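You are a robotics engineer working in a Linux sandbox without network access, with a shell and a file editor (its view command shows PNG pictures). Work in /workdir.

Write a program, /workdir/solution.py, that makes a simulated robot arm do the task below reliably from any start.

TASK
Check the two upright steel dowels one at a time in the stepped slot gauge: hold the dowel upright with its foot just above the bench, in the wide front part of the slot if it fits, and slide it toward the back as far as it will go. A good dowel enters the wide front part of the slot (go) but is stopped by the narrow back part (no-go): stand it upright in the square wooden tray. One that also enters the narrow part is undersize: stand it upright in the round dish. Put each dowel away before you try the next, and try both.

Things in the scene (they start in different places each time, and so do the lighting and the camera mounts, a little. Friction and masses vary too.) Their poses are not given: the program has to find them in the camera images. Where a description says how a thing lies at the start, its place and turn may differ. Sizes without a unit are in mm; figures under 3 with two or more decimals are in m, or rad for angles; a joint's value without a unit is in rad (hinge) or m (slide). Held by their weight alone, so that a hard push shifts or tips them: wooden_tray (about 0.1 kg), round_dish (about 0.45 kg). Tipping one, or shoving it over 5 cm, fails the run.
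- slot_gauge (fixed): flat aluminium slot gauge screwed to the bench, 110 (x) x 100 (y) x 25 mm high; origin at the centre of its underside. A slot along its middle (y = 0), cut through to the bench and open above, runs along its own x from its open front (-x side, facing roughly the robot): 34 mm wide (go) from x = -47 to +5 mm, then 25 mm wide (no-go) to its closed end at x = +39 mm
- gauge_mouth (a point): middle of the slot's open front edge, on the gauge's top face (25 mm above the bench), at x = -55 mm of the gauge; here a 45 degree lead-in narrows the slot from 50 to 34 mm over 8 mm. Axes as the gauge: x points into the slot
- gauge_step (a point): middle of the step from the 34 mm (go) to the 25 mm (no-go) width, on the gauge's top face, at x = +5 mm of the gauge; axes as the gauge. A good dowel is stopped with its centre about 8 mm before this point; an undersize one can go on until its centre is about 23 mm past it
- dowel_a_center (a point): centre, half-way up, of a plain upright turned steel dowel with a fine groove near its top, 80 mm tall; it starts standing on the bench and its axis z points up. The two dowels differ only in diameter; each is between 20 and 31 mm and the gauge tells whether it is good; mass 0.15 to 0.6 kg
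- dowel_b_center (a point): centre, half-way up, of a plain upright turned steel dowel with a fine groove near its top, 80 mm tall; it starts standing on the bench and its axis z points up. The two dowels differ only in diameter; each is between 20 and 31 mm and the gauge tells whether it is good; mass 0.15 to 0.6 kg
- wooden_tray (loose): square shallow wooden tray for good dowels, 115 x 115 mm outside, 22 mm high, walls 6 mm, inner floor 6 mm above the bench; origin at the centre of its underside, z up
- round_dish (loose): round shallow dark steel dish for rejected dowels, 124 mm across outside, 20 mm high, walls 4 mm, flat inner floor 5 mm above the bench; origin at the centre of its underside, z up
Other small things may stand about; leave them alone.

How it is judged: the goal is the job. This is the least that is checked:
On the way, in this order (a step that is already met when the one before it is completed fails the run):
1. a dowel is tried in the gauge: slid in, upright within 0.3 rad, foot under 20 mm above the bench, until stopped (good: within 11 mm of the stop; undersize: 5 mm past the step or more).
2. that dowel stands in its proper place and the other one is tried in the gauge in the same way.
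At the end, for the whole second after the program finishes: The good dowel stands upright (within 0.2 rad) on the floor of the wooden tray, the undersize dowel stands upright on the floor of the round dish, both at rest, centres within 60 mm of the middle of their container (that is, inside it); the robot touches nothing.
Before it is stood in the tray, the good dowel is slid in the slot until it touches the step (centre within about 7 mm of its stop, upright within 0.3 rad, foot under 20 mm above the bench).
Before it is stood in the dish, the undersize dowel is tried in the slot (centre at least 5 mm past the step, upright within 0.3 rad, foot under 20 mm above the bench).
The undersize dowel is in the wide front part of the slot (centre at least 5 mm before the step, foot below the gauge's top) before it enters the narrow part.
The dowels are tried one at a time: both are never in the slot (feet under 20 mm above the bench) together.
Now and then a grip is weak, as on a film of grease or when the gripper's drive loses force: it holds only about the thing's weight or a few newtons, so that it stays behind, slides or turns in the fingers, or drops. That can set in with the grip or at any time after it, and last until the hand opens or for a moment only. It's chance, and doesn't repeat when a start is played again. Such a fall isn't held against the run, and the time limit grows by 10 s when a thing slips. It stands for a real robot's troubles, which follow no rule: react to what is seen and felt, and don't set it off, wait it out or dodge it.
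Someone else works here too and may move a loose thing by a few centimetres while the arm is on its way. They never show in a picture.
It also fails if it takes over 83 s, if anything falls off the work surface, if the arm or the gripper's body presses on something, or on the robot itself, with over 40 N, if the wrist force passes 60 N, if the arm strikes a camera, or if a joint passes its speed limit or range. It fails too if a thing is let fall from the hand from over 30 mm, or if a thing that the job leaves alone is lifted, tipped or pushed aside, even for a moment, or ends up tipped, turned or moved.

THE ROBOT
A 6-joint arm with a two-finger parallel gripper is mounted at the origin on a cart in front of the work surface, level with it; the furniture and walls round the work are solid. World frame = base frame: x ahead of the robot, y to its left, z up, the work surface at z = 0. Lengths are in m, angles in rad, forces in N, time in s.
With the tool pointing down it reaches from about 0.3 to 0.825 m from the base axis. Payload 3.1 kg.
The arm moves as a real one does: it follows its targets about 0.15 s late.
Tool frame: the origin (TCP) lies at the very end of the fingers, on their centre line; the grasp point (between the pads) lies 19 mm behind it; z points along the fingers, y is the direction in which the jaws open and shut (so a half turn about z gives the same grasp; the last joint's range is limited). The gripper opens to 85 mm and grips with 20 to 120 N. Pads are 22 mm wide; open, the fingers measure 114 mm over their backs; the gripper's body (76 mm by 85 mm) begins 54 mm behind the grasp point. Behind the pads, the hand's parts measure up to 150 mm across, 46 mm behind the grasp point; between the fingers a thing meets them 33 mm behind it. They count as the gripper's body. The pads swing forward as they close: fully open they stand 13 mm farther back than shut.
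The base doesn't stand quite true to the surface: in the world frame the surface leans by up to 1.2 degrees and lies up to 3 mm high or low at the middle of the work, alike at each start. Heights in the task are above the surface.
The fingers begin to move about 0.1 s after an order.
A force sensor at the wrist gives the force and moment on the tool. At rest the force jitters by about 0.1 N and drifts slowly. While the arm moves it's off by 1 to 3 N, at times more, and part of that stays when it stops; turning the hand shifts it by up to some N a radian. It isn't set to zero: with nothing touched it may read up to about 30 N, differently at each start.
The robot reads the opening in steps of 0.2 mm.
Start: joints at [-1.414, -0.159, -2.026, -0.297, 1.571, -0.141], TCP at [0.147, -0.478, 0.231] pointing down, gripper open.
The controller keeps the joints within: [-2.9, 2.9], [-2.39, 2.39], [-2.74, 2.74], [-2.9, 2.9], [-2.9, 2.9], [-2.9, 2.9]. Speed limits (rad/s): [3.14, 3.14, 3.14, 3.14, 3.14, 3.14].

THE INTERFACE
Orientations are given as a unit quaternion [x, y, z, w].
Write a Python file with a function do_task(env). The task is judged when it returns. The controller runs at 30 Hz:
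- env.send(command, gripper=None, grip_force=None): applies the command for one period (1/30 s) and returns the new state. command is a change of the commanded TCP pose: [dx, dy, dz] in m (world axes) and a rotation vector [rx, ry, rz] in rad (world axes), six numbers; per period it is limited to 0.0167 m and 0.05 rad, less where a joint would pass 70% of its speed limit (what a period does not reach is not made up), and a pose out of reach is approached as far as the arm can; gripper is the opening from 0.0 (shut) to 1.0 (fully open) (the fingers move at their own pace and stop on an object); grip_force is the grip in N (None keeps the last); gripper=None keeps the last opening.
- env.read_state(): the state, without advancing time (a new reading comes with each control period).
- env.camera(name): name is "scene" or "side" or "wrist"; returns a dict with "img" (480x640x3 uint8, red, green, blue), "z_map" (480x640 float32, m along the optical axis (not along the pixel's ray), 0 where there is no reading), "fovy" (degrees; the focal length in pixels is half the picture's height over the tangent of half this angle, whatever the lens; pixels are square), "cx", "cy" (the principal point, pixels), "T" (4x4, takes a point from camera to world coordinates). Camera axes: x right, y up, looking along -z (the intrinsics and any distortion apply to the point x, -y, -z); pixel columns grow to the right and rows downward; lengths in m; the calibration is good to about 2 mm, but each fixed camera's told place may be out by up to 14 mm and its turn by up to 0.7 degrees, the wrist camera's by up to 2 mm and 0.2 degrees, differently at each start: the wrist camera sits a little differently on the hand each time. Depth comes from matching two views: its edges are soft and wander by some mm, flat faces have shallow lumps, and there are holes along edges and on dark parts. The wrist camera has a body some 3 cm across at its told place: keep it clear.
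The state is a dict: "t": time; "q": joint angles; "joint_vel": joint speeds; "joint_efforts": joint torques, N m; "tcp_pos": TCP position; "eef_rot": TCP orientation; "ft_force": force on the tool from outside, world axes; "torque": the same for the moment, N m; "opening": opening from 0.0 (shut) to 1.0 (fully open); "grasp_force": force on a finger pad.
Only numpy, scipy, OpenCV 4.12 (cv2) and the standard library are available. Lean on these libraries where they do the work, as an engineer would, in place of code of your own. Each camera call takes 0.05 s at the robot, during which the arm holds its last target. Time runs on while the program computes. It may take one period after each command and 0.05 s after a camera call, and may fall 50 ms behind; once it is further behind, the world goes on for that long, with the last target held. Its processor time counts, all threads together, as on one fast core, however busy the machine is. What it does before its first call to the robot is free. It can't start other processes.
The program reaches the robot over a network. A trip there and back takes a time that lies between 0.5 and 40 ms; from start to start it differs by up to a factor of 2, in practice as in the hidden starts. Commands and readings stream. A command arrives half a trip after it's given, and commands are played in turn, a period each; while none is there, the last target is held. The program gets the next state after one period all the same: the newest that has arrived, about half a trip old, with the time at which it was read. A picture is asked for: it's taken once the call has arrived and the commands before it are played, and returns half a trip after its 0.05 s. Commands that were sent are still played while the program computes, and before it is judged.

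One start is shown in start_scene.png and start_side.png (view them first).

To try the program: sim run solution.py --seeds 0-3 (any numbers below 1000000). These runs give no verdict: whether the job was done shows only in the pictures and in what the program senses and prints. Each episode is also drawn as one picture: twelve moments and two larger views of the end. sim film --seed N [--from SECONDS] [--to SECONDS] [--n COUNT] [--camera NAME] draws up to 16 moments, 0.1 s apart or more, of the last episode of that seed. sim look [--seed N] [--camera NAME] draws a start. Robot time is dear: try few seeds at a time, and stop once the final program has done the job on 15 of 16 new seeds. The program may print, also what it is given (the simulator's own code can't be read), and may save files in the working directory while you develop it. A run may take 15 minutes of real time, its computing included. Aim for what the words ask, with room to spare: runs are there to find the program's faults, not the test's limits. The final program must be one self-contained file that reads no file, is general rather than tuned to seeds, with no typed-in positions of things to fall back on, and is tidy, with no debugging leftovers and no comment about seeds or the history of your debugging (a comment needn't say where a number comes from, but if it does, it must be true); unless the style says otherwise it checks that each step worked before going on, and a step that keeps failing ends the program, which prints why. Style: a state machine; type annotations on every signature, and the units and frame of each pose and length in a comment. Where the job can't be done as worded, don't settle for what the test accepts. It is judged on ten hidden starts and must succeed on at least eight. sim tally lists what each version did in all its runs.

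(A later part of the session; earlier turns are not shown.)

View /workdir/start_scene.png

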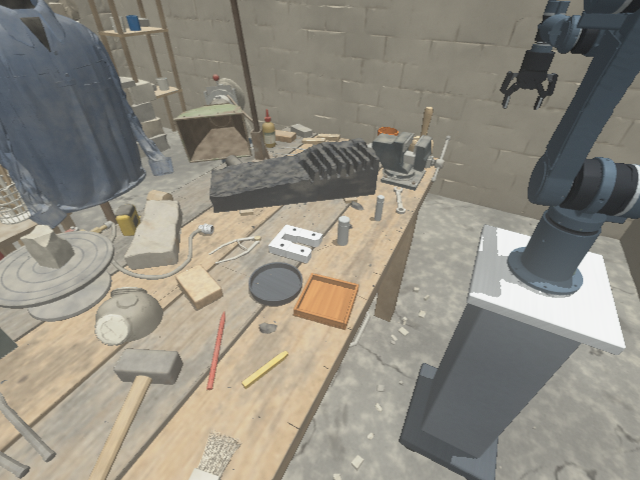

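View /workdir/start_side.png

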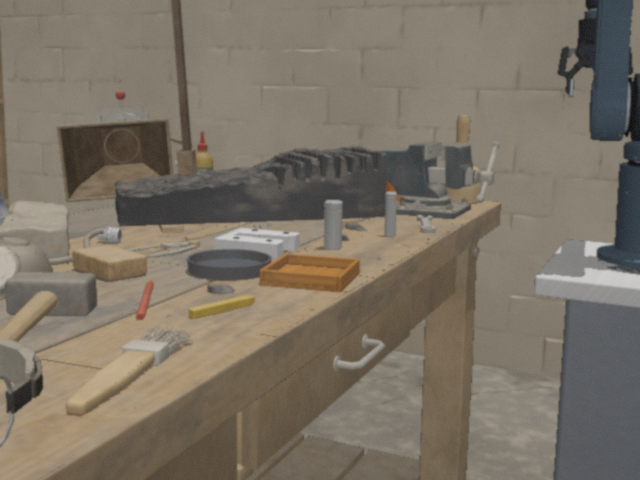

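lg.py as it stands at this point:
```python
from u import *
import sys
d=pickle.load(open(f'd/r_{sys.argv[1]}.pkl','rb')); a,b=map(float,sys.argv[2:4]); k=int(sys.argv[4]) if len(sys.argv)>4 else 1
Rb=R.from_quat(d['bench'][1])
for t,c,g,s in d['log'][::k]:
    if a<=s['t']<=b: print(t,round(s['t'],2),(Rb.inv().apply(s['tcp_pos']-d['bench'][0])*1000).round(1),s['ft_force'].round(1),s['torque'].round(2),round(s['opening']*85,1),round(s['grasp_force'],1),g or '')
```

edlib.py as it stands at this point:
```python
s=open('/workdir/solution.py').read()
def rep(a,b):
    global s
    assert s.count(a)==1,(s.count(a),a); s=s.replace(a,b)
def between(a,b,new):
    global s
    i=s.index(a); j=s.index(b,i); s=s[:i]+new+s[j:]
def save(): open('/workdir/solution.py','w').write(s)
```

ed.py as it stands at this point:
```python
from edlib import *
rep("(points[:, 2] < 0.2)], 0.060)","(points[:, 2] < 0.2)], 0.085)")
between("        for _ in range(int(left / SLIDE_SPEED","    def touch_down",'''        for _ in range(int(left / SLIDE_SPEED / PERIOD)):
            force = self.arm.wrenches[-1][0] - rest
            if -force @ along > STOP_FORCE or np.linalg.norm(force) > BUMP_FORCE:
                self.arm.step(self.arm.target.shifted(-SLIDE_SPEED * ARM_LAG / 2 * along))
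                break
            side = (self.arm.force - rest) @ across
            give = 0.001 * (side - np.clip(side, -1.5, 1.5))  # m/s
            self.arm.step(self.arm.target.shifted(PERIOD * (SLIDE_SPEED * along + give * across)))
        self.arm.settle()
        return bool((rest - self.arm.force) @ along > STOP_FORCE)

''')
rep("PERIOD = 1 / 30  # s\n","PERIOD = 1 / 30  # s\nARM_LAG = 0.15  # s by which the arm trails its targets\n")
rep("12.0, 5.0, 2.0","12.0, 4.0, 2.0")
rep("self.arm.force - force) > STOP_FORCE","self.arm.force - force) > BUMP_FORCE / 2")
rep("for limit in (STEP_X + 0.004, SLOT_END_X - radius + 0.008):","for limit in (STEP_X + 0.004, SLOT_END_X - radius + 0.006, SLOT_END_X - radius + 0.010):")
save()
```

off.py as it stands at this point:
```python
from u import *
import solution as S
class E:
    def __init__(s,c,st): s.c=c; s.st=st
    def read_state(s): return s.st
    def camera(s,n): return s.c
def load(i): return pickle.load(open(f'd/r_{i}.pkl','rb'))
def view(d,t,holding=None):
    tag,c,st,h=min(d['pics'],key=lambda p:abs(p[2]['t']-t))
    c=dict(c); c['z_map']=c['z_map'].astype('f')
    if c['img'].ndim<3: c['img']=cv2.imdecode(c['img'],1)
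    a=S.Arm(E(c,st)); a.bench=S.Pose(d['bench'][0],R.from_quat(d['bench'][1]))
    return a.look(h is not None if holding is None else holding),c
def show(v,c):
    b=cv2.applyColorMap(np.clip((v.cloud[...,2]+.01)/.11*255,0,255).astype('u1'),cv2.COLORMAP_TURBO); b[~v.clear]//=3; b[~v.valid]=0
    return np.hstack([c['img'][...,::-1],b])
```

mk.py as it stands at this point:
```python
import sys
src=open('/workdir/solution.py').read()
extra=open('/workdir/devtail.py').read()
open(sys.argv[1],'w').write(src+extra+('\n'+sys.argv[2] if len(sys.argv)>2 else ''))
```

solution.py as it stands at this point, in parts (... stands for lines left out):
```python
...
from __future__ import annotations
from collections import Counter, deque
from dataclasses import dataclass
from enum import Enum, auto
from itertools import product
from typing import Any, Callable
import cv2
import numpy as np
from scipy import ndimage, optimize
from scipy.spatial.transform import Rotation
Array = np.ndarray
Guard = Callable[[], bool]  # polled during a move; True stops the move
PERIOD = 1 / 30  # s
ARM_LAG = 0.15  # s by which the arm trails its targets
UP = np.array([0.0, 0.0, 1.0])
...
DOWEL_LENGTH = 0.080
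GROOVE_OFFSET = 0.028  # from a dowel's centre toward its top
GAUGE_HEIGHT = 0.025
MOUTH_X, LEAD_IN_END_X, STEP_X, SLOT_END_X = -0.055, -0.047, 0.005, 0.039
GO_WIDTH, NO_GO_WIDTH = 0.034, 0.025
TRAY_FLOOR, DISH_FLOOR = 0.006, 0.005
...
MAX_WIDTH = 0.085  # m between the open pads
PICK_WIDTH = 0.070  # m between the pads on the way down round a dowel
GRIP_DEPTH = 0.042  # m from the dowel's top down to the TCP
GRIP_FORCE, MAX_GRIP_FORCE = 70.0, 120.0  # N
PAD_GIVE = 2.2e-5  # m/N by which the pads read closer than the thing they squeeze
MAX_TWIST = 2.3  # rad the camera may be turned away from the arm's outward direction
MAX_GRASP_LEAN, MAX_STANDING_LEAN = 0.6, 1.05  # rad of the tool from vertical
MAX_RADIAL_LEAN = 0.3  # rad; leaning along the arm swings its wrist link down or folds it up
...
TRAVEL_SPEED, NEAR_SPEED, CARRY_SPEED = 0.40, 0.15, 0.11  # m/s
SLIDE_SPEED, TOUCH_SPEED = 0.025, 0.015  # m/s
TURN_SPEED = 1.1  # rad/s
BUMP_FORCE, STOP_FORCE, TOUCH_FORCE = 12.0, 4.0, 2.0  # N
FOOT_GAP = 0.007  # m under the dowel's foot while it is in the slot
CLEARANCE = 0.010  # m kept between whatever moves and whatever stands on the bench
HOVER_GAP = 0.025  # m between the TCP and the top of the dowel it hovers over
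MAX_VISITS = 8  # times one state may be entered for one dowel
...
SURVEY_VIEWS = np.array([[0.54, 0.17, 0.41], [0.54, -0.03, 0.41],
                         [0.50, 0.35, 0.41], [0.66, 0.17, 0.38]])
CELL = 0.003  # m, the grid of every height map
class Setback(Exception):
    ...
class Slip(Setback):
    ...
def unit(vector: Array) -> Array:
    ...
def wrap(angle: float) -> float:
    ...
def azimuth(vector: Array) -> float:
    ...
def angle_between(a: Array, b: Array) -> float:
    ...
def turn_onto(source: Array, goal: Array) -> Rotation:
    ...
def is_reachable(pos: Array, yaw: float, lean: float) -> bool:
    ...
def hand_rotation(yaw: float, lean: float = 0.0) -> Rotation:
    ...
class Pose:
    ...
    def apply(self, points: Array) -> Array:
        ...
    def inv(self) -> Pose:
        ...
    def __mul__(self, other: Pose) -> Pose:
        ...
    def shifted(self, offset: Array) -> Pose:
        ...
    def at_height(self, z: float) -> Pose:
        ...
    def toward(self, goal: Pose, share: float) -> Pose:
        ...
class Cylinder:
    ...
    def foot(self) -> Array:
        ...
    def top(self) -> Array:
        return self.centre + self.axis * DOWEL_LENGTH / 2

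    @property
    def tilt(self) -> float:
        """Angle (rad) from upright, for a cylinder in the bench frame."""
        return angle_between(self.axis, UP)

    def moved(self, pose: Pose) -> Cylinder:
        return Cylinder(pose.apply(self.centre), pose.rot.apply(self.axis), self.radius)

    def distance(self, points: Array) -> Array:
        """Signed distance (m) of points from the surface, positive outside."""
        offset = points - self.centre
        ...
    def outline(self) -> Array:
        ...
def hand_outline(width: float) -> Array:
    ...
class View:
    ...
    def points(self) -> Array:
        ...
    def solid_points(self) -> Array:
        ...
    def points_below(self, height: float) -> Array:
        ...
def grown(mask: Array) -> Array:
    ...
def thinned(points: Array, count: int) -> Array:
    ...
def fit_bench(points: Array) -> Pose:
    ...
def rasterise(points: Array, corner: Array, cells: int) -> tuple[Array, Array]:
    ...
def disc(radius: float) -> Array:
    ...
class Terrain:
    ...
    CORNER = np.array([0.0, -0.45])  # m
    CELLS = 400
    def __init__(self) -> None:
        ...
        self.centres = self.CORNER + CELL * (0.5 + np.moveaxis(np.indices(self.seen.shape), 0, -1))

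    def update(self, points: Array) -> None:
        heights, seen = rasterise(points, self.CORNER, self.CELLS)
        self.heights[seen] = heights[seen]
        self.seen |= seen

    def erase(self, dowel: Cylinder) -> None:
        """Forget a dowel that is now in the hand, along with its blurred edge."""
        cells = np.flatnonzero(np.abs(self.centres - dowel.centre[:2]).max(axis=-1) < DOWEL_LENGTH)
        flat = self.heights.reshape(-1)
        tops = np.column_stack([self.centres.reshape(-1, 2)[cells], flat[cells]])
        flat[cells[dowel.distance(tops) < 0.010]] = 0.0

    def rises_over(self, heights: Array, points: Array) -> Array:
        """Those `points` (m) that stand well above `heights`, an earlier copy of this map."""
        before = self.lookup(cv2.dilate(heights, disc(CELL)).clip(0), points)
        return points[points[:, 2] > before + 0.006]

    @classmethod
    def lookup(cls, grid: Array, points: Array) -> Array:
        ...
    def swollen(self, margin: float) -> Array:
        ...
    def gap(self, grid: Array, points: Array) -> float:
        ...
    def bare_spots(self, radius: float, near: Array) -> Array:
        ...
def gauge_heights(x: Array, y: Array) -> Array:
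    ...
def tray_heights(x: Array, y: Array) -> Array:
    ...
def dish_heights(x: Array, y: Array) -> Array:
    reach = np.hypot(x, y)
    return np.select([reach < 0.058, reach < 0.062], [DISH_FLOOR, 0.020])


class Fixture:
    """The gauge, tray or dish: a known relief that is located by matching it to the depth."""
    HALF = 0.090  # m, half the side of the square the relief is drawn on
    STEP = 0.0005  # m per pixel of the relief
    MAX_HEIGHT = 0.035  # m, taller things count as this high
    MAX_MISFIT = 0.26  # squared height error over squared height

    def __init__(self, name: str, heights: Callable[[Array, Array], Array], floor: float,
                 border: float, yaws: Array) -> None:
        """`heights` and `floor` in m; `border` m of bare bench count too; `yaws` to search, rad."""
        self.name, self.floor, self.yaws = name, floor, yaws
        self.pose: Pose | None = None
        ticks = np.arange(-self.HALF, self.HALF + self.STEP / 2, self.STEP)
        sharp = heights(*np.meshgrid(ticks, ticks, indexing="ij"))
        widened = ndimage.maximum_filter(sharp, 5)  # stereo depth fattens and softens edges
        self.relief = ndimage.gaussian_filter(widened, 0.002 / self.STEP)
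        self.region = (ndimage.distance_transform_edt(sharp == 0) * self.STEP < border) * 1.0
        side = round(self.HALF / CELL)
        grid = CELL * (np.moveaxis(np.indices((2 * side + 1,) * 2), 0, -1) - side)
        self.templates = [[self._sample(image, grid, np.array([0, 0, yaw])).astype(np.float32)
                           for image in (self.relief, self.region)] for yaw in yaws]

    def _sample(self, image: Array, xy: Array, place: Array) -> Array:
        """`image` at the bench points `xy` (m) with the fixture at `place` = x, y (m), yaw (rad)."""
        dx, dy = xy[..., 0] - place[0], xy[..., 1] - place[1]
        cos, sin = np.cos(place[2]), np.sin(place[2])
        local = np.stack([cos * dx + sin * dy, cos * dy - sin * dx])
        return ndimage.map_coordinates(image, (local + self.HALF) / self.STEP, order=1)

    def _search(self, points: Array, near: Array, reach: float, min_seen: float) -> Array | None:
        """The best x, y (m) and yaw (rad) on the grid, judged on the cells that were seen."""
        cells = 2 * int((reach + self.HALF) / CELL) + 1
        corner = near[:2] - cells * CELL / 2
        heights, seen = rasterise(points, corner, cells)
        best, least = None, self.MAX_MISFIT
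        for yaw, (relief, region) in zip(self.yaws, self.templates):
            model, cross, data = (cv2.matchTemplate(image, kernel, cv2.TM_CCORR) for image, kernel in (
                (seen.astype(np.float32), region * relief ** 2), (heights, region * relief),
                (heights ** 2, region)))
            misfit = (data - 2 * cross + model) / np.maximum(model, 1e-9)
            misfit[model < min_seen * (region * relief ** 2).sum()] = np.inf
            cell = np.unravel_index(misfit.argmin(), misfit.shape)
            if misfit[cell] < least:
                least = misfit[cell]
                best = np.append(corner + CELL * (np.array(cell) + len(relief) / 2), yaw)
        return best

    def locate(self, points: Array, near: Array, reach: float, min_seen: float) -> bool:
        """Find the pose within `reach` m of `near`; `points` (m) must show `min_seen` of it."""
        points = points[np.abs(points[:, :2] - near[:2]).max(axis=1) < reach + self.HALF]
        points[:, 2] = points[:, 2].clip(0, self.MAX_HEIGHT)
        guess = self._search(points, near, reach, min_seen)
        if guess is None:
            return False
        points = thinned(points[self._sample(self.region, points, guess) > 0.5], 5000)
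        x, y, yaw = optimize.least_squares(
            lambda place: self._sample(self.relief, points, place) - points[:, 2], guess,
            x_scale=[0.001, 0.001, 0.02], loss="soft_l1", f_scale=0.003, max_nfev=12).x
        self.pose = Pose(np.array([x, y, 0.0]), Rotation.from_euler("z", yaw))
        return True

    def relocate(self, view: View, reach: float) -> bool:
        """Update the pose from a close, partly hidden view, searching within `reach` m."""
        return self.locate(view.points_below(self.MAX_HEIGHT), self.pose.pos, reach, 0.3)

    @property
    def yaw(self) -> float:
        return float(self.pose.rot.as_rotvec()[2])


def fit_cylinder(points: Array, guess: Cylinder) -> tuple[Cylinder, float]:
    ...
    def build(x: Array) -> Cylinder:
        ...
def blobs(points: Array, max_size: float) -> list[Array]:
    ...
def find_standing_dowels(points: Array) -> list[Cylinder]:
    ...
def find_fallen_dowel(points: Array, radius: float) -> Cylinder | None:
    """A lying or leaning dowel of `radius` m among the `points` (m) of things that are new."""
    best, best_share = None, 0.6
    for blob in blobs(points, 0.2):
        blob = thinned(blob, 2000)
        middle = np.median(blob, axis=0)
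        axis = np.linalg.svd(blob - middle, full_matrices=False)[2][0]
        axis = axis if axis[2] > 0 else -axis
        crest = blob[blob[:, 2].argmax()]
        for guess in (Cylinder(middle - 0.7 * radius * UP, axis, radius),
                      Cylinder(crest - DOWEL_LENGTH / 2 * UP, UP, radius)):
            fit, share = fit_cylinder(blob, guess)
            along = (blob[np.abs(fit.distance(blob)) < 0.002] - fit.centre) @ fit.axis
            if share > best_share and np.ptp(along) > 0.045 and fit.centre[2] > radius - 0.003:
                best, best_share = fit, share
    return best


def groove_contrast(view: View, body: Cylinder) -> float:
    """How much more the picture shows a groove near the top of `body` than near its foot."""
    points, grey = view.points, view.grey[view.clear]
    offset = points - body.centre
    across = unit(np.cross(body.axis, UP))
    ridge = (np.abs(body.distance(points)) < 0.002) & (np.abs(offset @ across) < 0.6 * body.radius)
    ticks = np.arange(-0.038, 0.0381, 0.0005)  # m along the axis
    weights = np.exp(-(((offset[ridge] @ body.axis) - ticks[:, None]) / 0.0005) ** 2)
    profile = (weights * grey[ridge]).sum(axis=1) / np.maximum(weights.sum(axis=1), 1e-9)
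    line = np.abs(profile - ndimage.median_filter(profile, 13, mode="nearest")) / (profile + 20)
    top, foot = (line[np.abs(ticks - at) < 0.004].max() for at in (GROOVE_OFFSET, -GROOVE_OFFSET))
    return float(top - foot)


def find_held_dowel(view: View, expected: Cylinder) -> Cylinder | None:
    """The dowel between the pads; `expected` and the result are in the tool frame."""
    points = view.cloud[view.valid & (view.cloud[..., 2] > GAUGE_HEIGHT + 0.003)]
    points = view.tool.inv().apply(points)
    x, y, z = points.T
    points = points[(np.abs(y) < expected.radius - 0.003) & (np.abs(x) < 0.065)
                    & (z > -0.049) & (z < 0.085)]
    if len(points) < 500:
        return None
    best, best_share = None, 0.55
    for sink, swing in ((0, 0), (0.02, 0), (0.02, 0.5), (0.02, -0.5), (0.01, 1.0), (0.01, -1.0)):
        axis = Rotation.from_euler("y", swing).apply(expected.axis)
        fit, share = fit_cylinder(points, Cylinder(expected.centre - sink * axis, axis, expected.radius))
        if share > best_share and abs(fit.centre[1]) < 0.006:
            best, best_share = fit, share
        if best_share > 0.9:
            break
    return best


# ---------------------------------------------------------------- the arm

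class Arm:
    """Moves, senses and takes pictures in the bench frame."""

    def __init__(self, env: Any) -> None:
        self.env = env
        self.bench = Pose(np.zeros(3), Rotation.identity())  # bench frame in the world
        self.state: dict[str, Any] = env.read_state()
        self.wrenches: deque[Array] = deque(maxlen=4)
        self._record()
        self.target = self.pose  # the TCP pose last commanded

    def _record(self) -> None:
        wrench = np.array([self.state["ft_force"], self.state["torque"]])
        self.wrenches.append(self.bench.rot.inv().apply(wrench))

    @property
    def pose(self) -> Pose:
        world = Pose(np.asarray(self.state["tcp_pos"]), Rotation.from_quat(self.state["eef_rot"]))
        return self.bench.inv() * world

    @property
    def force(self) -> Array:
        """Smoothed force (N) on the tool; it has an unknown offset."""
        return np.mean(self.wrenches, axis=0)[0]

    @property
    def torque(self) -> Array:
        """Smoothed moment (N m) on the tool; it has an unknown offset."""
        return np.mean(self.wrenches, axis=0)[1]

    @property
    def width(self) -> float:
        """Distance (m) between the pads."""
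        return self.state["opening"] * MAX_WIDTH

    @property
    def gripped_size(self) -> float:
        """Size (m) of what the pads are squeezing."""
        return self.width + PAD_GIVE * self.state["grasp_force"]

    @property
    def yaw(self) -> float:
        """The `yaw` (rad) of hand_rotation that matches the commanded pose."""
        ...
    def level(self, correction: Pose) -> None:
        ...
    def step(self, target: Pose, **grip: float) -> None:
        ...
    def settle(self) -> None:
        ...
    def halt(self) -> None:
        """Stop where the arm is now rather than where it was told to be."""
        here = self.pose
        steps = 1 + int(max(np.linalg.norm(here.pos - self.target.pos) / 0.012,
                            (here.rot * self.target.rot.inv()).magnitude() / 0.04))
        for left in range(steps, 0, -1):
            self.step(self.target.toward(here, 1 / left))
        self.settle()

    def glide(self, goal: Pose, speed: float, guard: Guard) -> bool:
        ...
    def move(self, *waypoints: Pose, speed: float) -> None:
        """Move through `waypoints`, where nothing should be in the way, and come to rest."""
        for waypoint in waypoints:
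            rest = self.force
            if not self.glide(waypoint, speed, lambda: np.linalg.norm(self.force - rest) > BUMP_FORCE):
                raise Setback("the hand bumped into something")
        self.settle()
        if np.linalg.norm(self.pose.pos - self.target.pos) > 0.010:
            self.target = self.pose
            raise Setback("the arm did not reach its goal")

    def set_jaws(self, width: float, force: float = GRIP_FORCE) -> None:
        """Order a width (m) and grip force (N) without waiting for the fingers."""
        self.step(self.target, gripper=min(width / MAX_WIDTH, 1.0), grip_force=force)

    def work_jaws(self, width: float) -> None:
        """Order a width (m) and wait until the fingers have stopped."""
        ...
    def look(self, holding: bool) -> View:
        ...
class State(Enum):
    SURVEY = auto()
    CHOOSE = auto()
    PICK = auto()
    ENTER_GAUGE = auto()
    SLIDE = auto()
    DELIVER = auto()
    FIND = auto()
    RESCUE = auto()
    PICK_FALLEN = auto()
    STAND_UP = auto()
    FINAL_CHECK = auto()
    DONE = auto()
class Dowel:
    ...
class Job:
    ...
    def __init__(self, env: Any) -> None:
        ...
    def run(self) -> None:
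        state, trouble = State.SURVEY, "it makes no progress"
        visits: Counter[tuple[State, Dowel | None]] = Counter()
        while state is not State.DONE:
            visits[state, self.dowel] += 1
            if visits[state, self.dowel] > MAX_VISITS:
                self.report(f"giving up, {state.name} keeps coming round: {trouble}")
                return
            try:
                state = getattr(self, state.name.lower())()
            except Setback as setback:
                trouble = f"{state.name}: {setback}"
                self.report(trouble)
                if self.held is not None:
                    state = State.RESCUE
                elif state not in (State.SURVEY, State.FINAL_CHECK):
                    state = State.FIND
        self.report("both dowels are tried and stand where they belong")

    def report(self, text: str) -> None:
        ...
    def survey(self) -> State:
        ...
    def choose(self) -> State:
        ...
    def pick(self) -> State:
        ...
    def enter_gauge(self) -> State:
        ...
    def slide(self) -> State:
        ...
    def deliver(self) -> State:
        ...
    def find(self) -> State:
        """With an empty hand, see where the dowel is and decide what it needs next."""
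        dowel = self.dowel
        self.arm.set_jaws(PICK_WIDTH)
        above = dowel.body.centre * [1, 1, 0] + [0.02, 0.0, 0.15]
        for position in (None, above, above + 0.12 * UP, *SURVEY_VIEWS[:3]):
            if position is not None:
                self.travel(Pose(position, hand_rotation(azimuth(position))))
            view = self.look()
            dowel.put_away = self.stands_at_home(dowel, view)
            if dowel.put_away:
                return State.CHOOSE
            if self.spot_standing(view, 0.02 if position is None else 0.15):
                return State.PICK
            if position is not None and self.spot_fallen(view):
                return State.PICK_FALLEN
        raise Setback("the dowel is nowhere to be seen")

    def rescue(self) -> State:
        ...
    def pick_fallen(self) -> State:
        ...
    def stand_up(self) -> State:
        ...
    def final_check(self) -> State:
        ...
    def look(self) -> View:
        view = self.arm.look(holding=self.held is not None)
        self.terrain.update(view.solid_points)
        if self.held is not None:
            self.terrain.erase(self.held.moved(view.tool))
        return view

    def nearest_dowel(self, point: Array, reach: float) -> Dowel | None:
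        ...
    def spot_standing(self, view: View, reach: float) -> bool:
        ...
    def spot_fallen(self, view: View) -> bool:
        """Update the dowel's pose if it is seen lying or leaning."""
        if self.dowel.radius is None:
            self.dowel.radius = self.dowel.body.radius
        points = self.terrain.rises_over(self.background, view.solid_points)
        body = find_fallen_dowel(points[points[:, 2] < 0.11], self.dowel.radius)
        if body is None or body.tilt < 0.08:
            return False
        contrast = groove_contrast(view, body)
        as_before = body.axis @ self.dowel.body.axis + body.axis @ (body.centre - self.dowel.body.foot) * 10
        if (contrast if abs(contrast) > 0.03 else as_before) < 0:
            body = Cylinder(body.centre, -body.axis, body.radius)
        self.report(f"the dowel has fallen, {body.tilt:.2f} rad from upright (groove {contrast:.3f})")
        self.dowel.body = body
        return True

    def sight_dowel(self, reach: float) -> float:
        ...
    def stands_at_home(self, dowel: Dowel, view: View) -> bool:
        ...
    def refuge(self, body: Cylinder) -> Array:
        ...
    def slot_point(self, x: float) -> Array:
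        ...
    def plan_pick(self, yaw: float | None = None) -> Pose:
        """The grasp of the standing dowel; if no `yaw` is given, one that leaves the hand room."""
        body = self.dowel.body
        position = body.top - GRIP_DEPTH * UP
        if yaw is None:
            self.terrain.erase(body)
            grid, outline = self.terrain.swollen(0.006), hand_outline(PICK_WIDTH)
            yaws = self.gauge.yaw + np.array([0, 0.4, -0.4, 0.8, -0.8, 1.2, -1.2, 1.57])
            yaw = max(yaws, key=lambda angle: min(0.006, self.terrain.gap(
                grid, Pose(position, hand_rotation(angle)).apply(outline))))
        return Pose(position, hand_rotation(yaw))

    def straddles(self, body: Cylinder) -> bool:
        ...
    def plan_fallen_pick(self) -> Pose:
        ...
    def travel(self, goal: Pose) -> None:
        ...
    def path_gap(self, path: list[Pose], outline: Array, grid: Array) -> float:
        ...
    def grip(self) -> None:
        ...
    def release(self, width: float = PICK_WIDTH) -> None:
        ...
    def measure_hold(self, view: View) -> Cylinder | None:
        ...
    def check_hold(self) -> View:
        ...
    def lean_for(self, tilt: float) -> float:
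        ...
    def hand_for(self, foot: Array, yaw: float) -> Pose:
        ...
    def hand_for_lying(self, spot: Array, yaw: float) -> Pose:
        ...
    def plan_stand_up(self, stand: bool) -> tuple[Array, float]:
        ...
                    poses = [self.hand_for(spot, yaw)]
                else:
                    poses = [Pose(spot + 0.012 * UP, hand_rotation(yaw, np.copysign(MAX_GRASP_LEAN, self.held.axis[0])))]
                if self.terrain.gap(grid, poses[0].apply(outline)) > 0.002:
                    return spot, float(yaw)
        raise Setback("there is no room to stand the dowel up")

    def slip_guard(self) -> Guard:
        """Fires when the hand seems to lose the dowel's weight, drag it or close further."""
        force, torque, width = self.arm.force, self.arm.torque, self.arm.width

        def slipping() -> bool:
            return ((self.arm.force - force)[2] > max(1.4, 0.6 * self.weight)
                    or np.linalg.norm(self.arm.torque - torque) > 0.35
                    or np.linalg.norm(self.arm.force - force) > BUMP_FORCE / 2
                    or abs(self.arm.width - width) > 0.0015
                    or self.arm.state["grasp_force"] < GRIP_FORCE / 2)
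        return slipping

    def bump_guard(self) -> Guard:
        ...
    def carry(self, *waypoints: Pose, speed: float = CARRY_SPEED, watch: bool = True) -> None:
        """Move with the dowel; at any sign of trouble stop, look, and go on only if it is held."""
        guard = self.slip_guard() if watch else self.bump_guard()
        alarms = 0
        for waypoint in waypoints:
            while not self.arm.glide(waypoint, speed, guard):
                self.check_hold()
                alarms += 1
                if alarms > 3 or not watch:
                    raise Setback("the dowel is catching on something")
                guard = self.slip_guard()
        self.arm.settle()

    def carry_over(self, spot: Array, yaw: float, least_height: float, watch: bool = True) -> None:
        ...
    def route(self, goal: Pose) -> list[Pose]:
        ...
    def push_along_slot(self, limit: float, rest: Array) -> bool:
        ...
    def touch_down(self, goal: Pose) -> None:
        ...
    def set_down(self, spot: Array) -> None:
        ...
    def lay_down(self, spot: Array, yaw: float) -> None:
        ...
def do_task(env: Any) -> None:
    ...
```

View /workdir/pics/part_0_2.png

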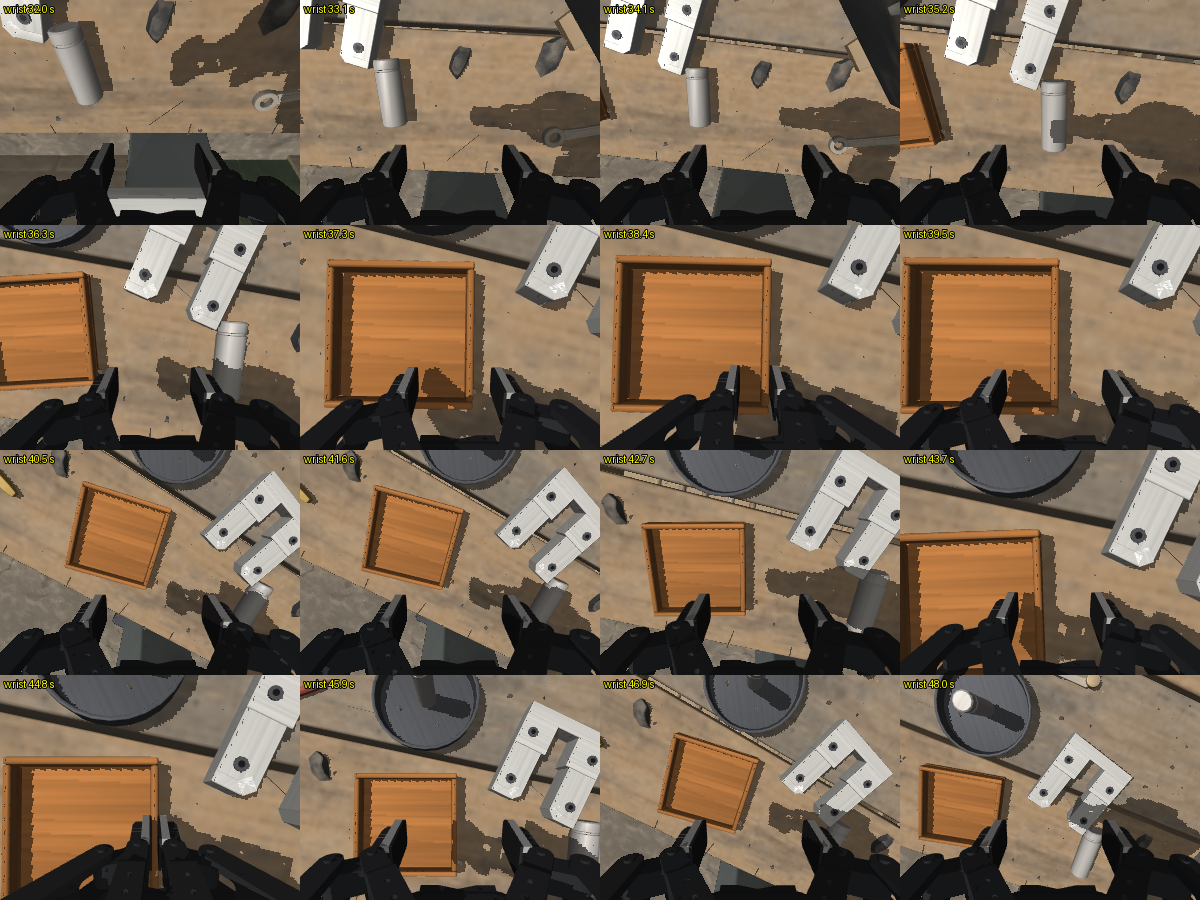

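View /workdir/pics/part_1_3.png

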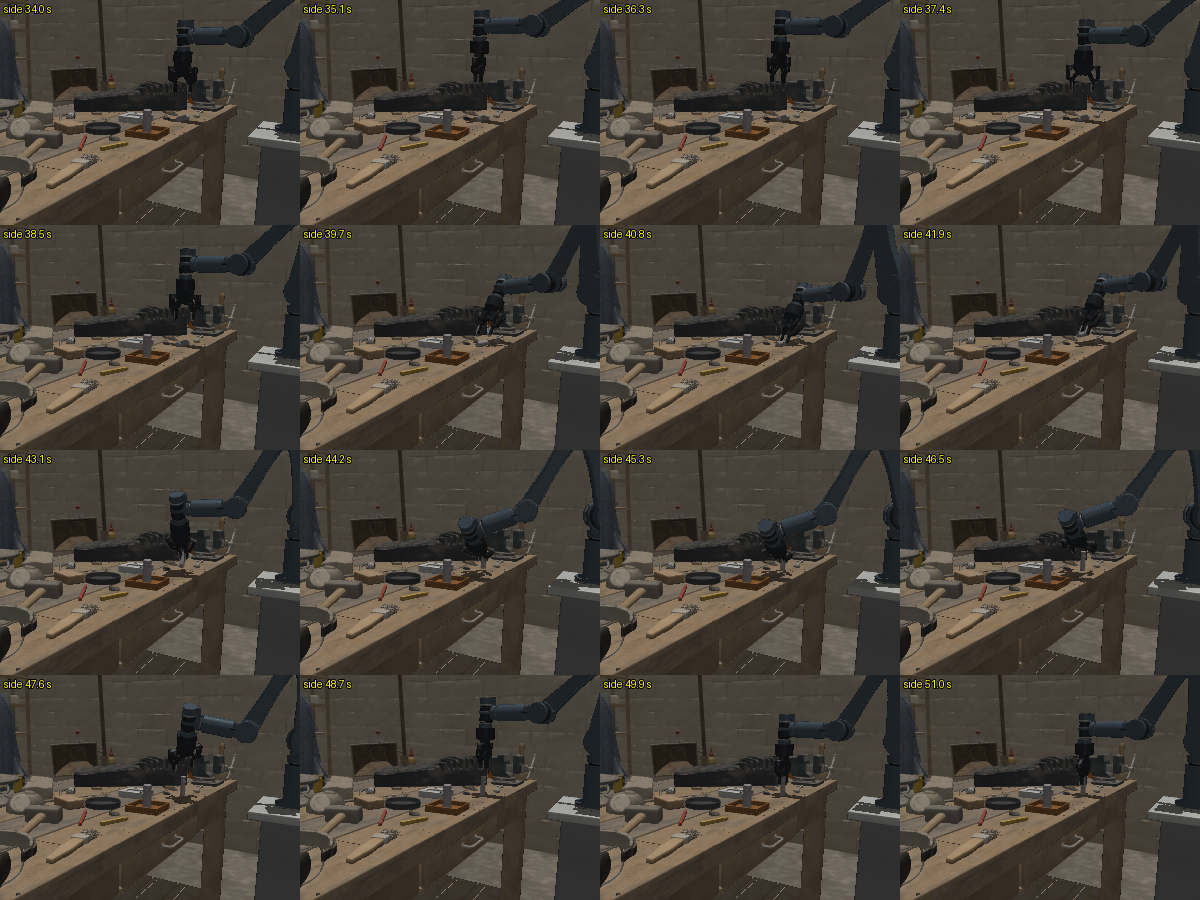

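```bash
cd /workdir; python3 lg.py 0 59.7 63 2; cat > ed.py <<'E'
from edlib import *
between("    best, best_share = None, 0.6\n    for blob in blobs(points, 0.2)","def find_held_dowel",'''    best, best_share = None, 0.6
    for blob in blobs(points, 0.2):
        blob = thinned(blob, 2000)
        middle = np.median(blob, axis=0)
        axis = np.linalg.svd(blob - middle, full_matrices=False)[2][0]
        crest = blob[blob[:, 2].argmax()]
        for guess in (Cylinder(middle - 0.7 * radius * UP, axis, radius),
                      Cylinder(crest - DOWEL_LENGTH / 2 * UP, UP, radius)):
            fit, share = fit_cylinder(blob, guess)
            if share <= best_share or fit.centre[2] < radius - 0.003:
                continue
            skin = blob[np.abs(fit.distance(blob)) < 0.002] - fit.centre
            length, breadth = (np.ptp(np.percentile(skin @ direction, [2, 98]))
                               for direction in (fit.axis, fit.across))
            if length > 0.045 and breadth > 1.2 * radius:
                best, best_share = fit, share
    return best


def groove_contrast(view: View, body: Cylinder) -> float:
    """How much more the picture shows a fine line near the top of `body` than near its foot."""
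    points, shade = view.points, np.log(view.grey[view.clear] + 10.0)
    skin = np.abs(body.distance(points)) < 0.002
    along, across = ((points[skin] - body.centre) @ np.column_stack([body.axis, body.across])).T
    ticks = np.arange(-0.038, 0.0381, 0.0005)  # m along the axis
    lines = []
    for strip in np.linspace(-0.5, 0.5, 5) * body.radius:
        inside = np.abs(across - strip) < 0.2 * body.radius
        weights = np.exp(-((along[inside] - ticks[:, None]) / 0.0005) ** 2)
        total = weights.sum(axis=1)
        if total[np.abs(np.abs(ticks) - GROOVE_OFFSET) < 0.005].min() < 0.1:
            return 0.0
        profile = (weights * shade[skin][inside]).sum(axis=1) / np.maximum(total, 1e-9)
        lines.append(np.abs(profile - ndimage.median_filter(profile, 11, mode="nearest")))
    line = np.median(lines, axis=0)  # a shadow's ragged edge does not cross all strips alike
    top, foot = (line[np.abs(ticks - at) < 0.004].max() for at in (GROOVE_OFFSET, -GROOVE_OFFSET))
    return float(top - foot)


''')
rep('''    def moved(self''','''    @property
    def across(self) -> Array:
        """A level direction at right angles to the axis, for a cylinder in the bench frame."""
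        heading = azimuth(self.axis)
        return np.array([-np.sin(heading), np.cos(heading), 0.0])

    def moved(self''')
rep('''    def erase(self''','''    def window(self, point: Array, reach: float) -> tuple[slice, slice]:
        """The cells within `reach` m of `point` (m) along both axes."""
        low, high = (((point[:2] + d - self.CORNER) / CELL).astype(int).clip(0) for d in (-reach, reach))
        return slice(low[0], high[0] + 1), slice(low[1], high[1] + 1)

    def stamp(self, fixture: Fixture) -> None:
        """Draw in a fixture at its full height, which the depth understates on thin rims."""
        cells = self.window(fixture.pose.pos, fixture.HALF)
        self.heights[cells] = np.maximum(self.heights[cells], fixture.heights_at(self.centres[cells]))

    def erase(self''')
between("        cells = np.flatnonzero","    def rises_over",'''        cells = self.window(dowel.centre, DOWEL_LENGTH)
        tops = np.dstack([self.centres[cells], self.heights[cells]])
        self.heights[cells][dowel.distance(tops.reshape(-1, 3)).reshape(tops.shape[:2]) < 0.010] = 0.0

''')
rep("        self.relief = ndimage.gaussian_filter(widened,","        self.widened = widened\n        self.relief = ndimage.gaussian_filter(widened,")
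rep("        widened = ndimage.maximum_filter(sharp, 5)  # stereo depth fattens and softens edges\n        self.widened = widened\n        self.relief = ndimage.gaussian_filter(widened,","        self.widened = ndimage.maximum_filter(sharp, 5)  # stereo depth fattens and softens edges\n        self.relief = ndimage.gaussian_filter(self.widened,")
rep('''    @property
    def yaw(self) -> float:
        return float(self.pose''','''    def heights_at(self, xy: Array) -> Array:
        """The fixture's height (m) at the bench points `xy` (m)."""
        return self._sample(self.widened, xy, np.append(self.pose.pos[:2], self.yaw))

    @property
    def yaw(self) -> float:
        return float(self.pose''')
s2=__import__('edlib').s.replace("self.terrain.erase(","self.remap_without(")
import edlib; edlib.s=s2
rep('''        if self.held is not None:
            self.remap_without(self.held.moved(view.tool))
        return view
''','''        self.remap_without(self.held.moved(view.tool) if self.held else None)
        return view

    def remap_without(self, body: Cylinder | None) -> None:
        """Take a dowel that is in the hand, or about to be, off the terrain; redraw the fixtures."""
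        if body is not None:
            self.terrain.erase(body)
        for fixture in (self.gauge, self.tray, self.dish):
            if fixture.pose is not None:
                self.terrain.stamp(fixture)
''')
between("        self.settle()\n        if np.linalg.norm(self.pose.pos - self.target.pos) > 0.010","    def set_jaws",'''        self.arrive()

    def arrive(self) -> None:
        """Come to rest on the target, making up what the controller's speed limits cut off."""
        goal, rest = self.target, self.force
        for _ in range(3):
            self.settle()
            pose = self.pose
            if np.linalg.norm(pose.pos - goal.pos) < 0.008 and (pose.rot * goal.rot.inv()).magnitude() < 0.03:
                return
            self.target = pose
            if not self.glide(goal, CARRY_SPEED, lambda: np.linalg.norm(self.force - rest) > BUMP_FORCE):
                break
        raise Setback("the arm does not reach its goal")

''')
rep("                guard = self.slip_guard()\n        self.arm.settle()","                guard = self.slip_guard()\n        self.arm.arrive()")
rep("self.travel(Pose(position, hand_rotation(azimuth(position))))","self.travel(Pose(position, hand_rotation(self.arm.yaw if position is above else 0.0)))")
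rep("(contrast if abs(contrast) > 0.03 else as_before)","(contrast if abs(contrast) > 0.03 and body.tilt > 1.0 else as_before)")
save()
E
python3 ed.py; python3 -c "
from off import *
d=load(0); j=S.Job(E(None,d['log'][0][3]))
for tag,c,st,h in d['pics'][1:14]:
  v,c=view(d,st['t']); j.terrain.update(v.solid_points)
j.terrain.erase(S.Cylinder(*h).moved(v.tool))
for t in (33.36,35.42,38.36):
  v,c=view(d,t); b=S.find_fallen_dowel(j.terrain.rises_over(j.terrain.heights,v.solid_points),.0104); print(b, b and S.groove_contrast(v,b))
"
```

```text
slide 59.76 [622.6 163.3  41.9] [-4.5 -1.  -1.4] [-0.26  1.37 -0.  ] 19.3 68.6 
slide 59.89 [622.6 163.3  41.9] [-4.4 -1.1 -1.4] [-0.27  1.37 -0.  ] 19.3 68.6 
slide 59.96 [622.6 163.3  41.9] [-4.4 -1.  -1.3] [-0.26  1.37 -0.  ] 19.3 68.6 
slide 60.02 [621.8 163.1  41.8] [ 2.5  0.3 -1.7] [-0.01 -0.1   0.01] 19.3 68.6 
slide 60.09 [619.3 162.6  41.8] [ 2.   0.1 -1.3] [-0.01 -0.02 -0.  ] 19.3 68.6 
slide 60.16 [617.4 162.4  41.9] [ 2.   0.7 -1.3] [ 0.02 -0.    0.01] 19.3 68.6 
slide 60.23 [616.6 162.2  42.4] [ 2.   0.1 -1.9] [-0.   -0.02  0.  ] 19.3 68.6 
slide 60.29 [616.2 162.2  43. ] [ 1.9  0.4 -1.8] [ 0.01 -0.02  0.01] 19.3 68.6 
slide 60.36 [616.  162.1  43.4] [ 2.3  0.  -1.9] [-0.01 -0.02  0.  ] 19.3 68.6 
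slide 60.42 [615.8 162.1  43.7] [ 2.   0.1 -1.6] [ 0.01 -0.02  0.  ] 19.3 68.6 
slide 60.49 [615.8 162.1  44. ] [ 1.9  0.1 -1.7] [-0.   -0.03  0.01] 19.3 68.6 
deliver 60.56 [615.7 162.1  44.1] [ 1.9  0.1 -1.5] [ 0.   -0.02  0.02] 19.3 68.6 
deliver 60.62 [615.6 162.1  44.3] [ 2.2  0.1 -2.1] [-0.   -0.01  0.  ] 19.3 68.6 
deliver 60.69 [616.1 162.1  46. ] [ 1.6  0.1 -3.4] [0.03 0.   0.  ] 19.3 68.6 
deliver 60.76 [616.2 161.6  49.7] [ 3.   0.  -1.6] [-0.   -0.04  0.01] 19.3 68.6 
deliver 60.83 [615.  161.1  53.9] [ 2.1  0.2 -1.8] [-0.01 -0.03  0.01] 19.3 68.6 
deliver 60.89 [613.8 160.8  58.8] [ 2.2 -0.3 -1.4] [-0.   -0.01  0.  ] 19.3 68.6 
deliver 60.96 [613.6 160.9  64.4] [ 1.8  0.3 -1.1] [0.01 0.02 0.  ] 19.3 68.6 
deliver 61.02 [614.7 161.   69.8] [ 3.2  0.4 -1.4] [ 0.01 -0.04  0.01] 19.3 68.6 
deliver 61.09 [615.2 161.2  72.6] [ 2.4  0.4 -0.2] [ 0.01 -0.03  0.  ] 19.3 68.6 
deliver 61.16 [615.1 161.1  73.2] [ 1.7 -0.1 -1.3] [-0.   -0.02  0.  ] 19.3 68.6 
deliver 61.23 [615.3 161.2  73.4] [ 1.8 -0.2 -1.8] [ 0.   -0.01  0.01] 19.3 68.6 
deliver 61.29 [616.2 161.6  74.4] [ 2.1 -0.3 -1.2] [-0.03 -0.01  0.01] 19.3 68.6 
deliver 61.36 [616.7 166.   76.1] [ 1.8 -1.  -1.2] [-0.05 -0.03  0.  ] 19.3 68.6 
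deliver 61.42 [616.8 173.6  78.1] [ 2.6 -0.8  0. ] [ 0.   -0.02  0.01] 19.3 68.5 
deliver 61.49 [616.6 181.2  78.4] [ 2.6 -0.8 -0.2] [-0.01 -0.04 -0.  ] 19.3 68.5 
deliver 61.56 [615.5 189.   77.4] [ 2.  -0.8 -0.1] [ 0.05 -0.05  0.  ] 19.3 68.5 
deliver 61.62 [613.6 195.9  77.1] [ 0.9  0.4 -1.6] [-0.01  0.05  0.  ] 19.3 68.5 
deliver 61.69 [613.8 196.1  77.4] [ 1.2  0.7 -1.4] [0.03 0.02 0.01] 19.3 68.7 
deliver 61.76 [616.1 188.1  77.1] [ 2.3 -0.1 -2. ] [-0.04  0.01 -0.  ] 19.3 68.7 
deliver 61.83 [618.6 180.1  77.4] [ 3.8 -0.6 -0.8] [ 0.01 -0.11  0.  ] 19.3 68.7 
deliver 61.89 [618.4 179.7  77.1] [ 2.5  0.5 -1.7] [ 0.05 -0.05  0.  ] 19.3 68.8 
deliver 61.96 [617.6 181.2  76.9] [ 2.3 -0.  -1.7] [ 0.   -0.02  0.01] 19.3 68.8 
deliver 62.02 [616.9 181.6  76.7] [ 2.2  0.3 -1.6] [ 0.02 -0.01  0.01] 19.3 68.8 
deliver 62.09 [616.7 181.4  76.9] [ 2.2  0.  -1.5] [-0.01 -0.02  0.  ] 19.3 68.8 
deliver 62.16 [616.5 181.5  77.1] [ 2.1  0.2 -1.3] [ 0.03 -0.02  0.  ] 19.3 68.8 
deliver 62.23 [616.5 181.6  77.4] [ 2.3 -0.3 -1.6] [ 0.01 -0.01  0.01] 19.3 68.8 
deliver 62.29 [616.7 181.7  77.8] [ 2.3  0.3 -1.5] [ 0.02 -0.02  0.  ] 19.3 68.8 
deliver 62.36 [616.8 181.4  77.9] [ 2.   0.1 -1.6] [-0.   -0.02  0.01] 19.3 68.8 
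deliver 62.5 [616.9 181.1  78. ] [ 2.   0.  -1.4] [ 0.   -0.02 -0.  ] 19.3 68.8 
deliver 62.57 [616.9 181.1  78. ] [ 2.   0.  -1.4] [-0.   -0.02  0.  ] 19.3 68.8 
deliver 62.63 [616.9 181.1  78. ] [ 2.1  0.1 -1.5] [ 0.   -0.02 -0.  ] 19.3 68.8 
deliver 62.7 [616.9 181.1  78. ] [ 2.1 -0.  -1.4] [-0.   -0.02  0.  ] 19.3 68.8 
deliver 62.77 [616.8 181.4  78. ] [ 2.2  0.2 -1.6] [-0.01 -0.02  0.01] 19.3 68.8 
deliver 62.83 [616.2 184.4  78.3] [ 1.8 -1.3 -1.9] [-0.05  0.02  0.  ] 19.3 68.8 
deliver 62.9 [616.5 192.4  80. ] [ 3.7  1.1 -0.4] [ 0.02 -0.02  0.  ] 19.3 68.8 
deliver 62.97 [616.7 200.1  80.6] [2.2 0.1 0.4] [-0.02 -0.03 -0.  ] 19.3 68.8 
Cylinder(centre=array([0.4395, 0.0372, 0.0107]), axis=array([0.159 , 0.9873, 0.0051]), radius=0.0104) -0.1487986577315601
Cylinder(centre=array([0.4395, 0.0376, 0.0106]), axis=array([-0.1748, -0.9846, -0.0035]), radius=0.0104) 0.08507601022883282
Cylinder(centre=array([0.4409, 0.0389, 0.0108]), axis=array([ 0.1707,  0.9853, -0.0017]), radius=0.0104) -0.008953201312928982
```

```bash
cd /workdir; cat > ed.py <<'E'
from edlib import *
rep('''    def slip_guard(self) -> Guard:
        """Fires when the hand seems to lose the dowel's weight, drag it or close further."""''','''    def slip_guard(self, slack: float) -> Guard:
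        """Fires if the hand seems to lose the weight (by `slack` N more), drag or close further."""''')
rep("max(1.4, 0.6 * self.weight)","max(1.4, 0.6 * self.weight) + slack")
rep("self.slip_guard() if watch","self.slip_guard(0.0) if watch")
rep("                guard = self.slip_guard()\n","                guard = self.slip_guard(0.5 * alarms)\n")
save()
E
python3 ed.py; cat >> devtail.py <<'E'

def dropper(tag,plan):
    st=dict(n=0)
    def f(rec,c,k):
        if rec.tag==tag or st['n']:
            st['n']+=1; at,dur=plan(rec.job)
            if st['n']==at: print('INJECT drop',rec.job.arm.state['t'],rec.job.arm.pose.pos.round(3)); k=dict(gripper=(rec.job.arm.width+.004)/.085)
            if st['n']==at+dur: k=dict(gripper=0.)
        return c,k
    return f
E
python3 mk.py dev.py "topple(lambda j:(0,0.0,0.45))"; rm d/r_*; sim run dev.py --seeds 2;  python3 mk.py dev2.py "FAULT=dropper('deliver',lambda j:(38,5) if j.gauge.yaw>0 else (50,8))"; sim run dev2.py --seeds 4-5
```

```text
seed 2: ran (84.6 s, 1.86 s of it while the program computed)
  peaks (forces smoothed over 0.04 s; joint_speed as a share of its limit): {'wrist_N': 14.95, 'joint_speed': 0.5}; upsets: ['dowel_a was moved 19 mm at 4.2 s']
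  printed:
      8.8 s  holding a dowel 20.8 mm across, 2.6 N
    INJECT topple 0 0.0 0.45
     14.9 s  ENTER_GAUGE: injected
     16.1 s  the dowel has fallen, 1.57 rad from upright (groove -0.142)
     18.0 s  the dowel has fallen, 1.56 rad from upright (groove -0.086)
     26.0 s  the dowel has fallen, 1.57 rad from upright (groove -0.176)
     27.1 s  the dowel has fallen, 1.57 rad from upright (groove -0.124)
     41.6 s  PICK: the grip has lost its force
     49.6 s  holding a dowel 20.8 mm across, 2.7 N
     56.4 s  stopped +24.0 mm from the step: undersize
     62.6 s  its dowel stands 2 mm from the dish's middle
     67.6 s  holding a dowel 30.1 mm across, 4.9 N
     74.4 s  stopped -8.2 mm from the step: good
     81.1 s  its dowel stands 3 mm from the tray's middle
     82.8 s  its dowel stands 2 mm from the dish's middle
     82.8 s  its dowel stands 3 mm from the tray's middle
     82.8 s  both dowels are tried and stand where they belong
    survey@0.0 choose@2.9 pick@2.9 enter_gauge@8.8 find@14.9 pick_fallen@16.1 stand_up@21.0 (halt 23.8) find@24.3 pick_fallen@26.0 stand_up@30.4 (halt 34.2) find@35.1 pick@35.1 rescue@41.6 find@44.3 pick@45.7 enter_gauge@49.6 slide@50.9 deliver@57.1 (halt 61.8) find@62.6 choose@62.6 pick@62.6 enter_gauge@67.6 slide@70.5 deliver@75.2 (halt 80.3) find@81.1 choose@81.1 final_check@81.1
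    gauge (array([0.56, 0.19]), -0.25) [array([0.459, 0.334]), array([0.608, 0.344])]
    /workdir/d/r_0.pkl
seed 2 drawn, picture: /workdir/pics/film_14_2.png
1 run
seed 4: ran (55.42 s, 1.43 s of it while the program computed)
  peaks (forces smoothed over 0.04 s; joint_speed as a share of its limit): {'wrist_N': 13.01, 'joint_speed': 0.4}
  printed:
      7.8 s  PICK: the dowel slipped 5 mm and turned 0.01 rad
     11.8 s  holding a dowel 20.8 mm across, 2.8 N
     18.9 s  stopped +23.3 mm from the step: undersize
    INJECT drop 21.3667 [0.598 0.263 0.076]
     22.4 s  DELIVER: the dowel slipped 14 mm and turned 0.04 rad
     28.4 s  holding a dowel 20.8 mm across, 2.8 N
     33.1 s  its dowel stands 3 mm from the dish's middle
     38.0 s  holding a dowel 30.1 mm across, 5.2 N
     45.4 s  stopped -7.8 mm from the step: good
     52.1 s  its dowel stands 3 mm from the tray's middle
     53.8 s  its dowel stands 2 mm from the dish's middle
     53.8 s  its dowel stands 4 mm from the tray's middle
     53.8 s  both dowels are tried and stand where they belong
    survey@0.0 choose@2.9 pick@2.9 rescue@7.8 (halt 8.9) find@9.7 pick@9.8 enter_gauge@11.8 slide@13.4 deliver@19.7 (halt 21.5) rescue@22.4 (halt 25.2) find@26.0 pick@26.1 deliver@28.4 (halt 32.2) find@33.0 choose@33.1 pick@33.1 enter_gauge@38.0 slide@41.2 deliver@46.2 (halt 51.4) find@52.1 choose@52.1 final_check@52.1
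    gauge (array([0.564, 0.18 ]), -0.24) [array([0.453, 0.371]), array([0.61 , 0.351])]
    /workdir/d/r_1.pkl
seed 5: ran (56.17 s, 1.4 s of it while the program computed)
  peaks (forces smoothed over 0.04 s; joint_speed as a share of its limit): {'wrist_N': 11.63, 'joint_speed': 0.41}
  printed:
      7.9 s  holding a dowel 20.8 mm across, 2.2 N
     15.5 s  stopped +23.3 mm from the step: undersize
    INJECT drop 17.5333 [0.588 0.205 0.075]
     18.0 s  DELIVER: the dowel slipped 14 mm and turned 0.01 rad
     24.5 s  PICK: the dowel slipped 11 mm and turned 0.01 rad
     29.0 s  holding a dowel 20.8 mm across, 2.4 N
     34.2 s  its dowel stands 2 mm from the dish's middle
     39.1 s  holding a dowel 30.1 mm across, 4.7 N
     45.8 s  stopped -8.8 mm from the step: good
     52.8 s  its dowel stands 3 mm from the tray's middle
     54.6 s  its dowel stands 4 mm from the dish's middle
     54.6 s  its dowel stands 3 mm from the tray's middle
     54.6 s  both dowels are tried and stand where they belong
    survey@0.0 choose@2.9 pick@2.9 enter_gauge@7.9 slide@10.0 deliver@16.3 (halt 17.4) rescue@18.0 (halt 21.6) find@22.4 pick@22.4 rescue@24.5 (halt 26.0) find@26.8 pick@26.8 deliver@29.0 (halt 33.4) find@34.2 choose@34.2 pick@34.2 enter_gauge@39.1 slide@41.8 deliver@46.6 (halt 52.0) find@52.7 choose@52.8 final_check@52.8
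    gauge (array([0.591, 0.163]), 0.18) [array([0.583, 0.389]), array([0.45 , 0.365])]
    /workdir/d/r_2.pkl
seed 4 drawn, picture: /workdir/pics/film_16_4.png
seed 5 drawn, picture: /workdir/pics/film_16_5.png
2 run
```

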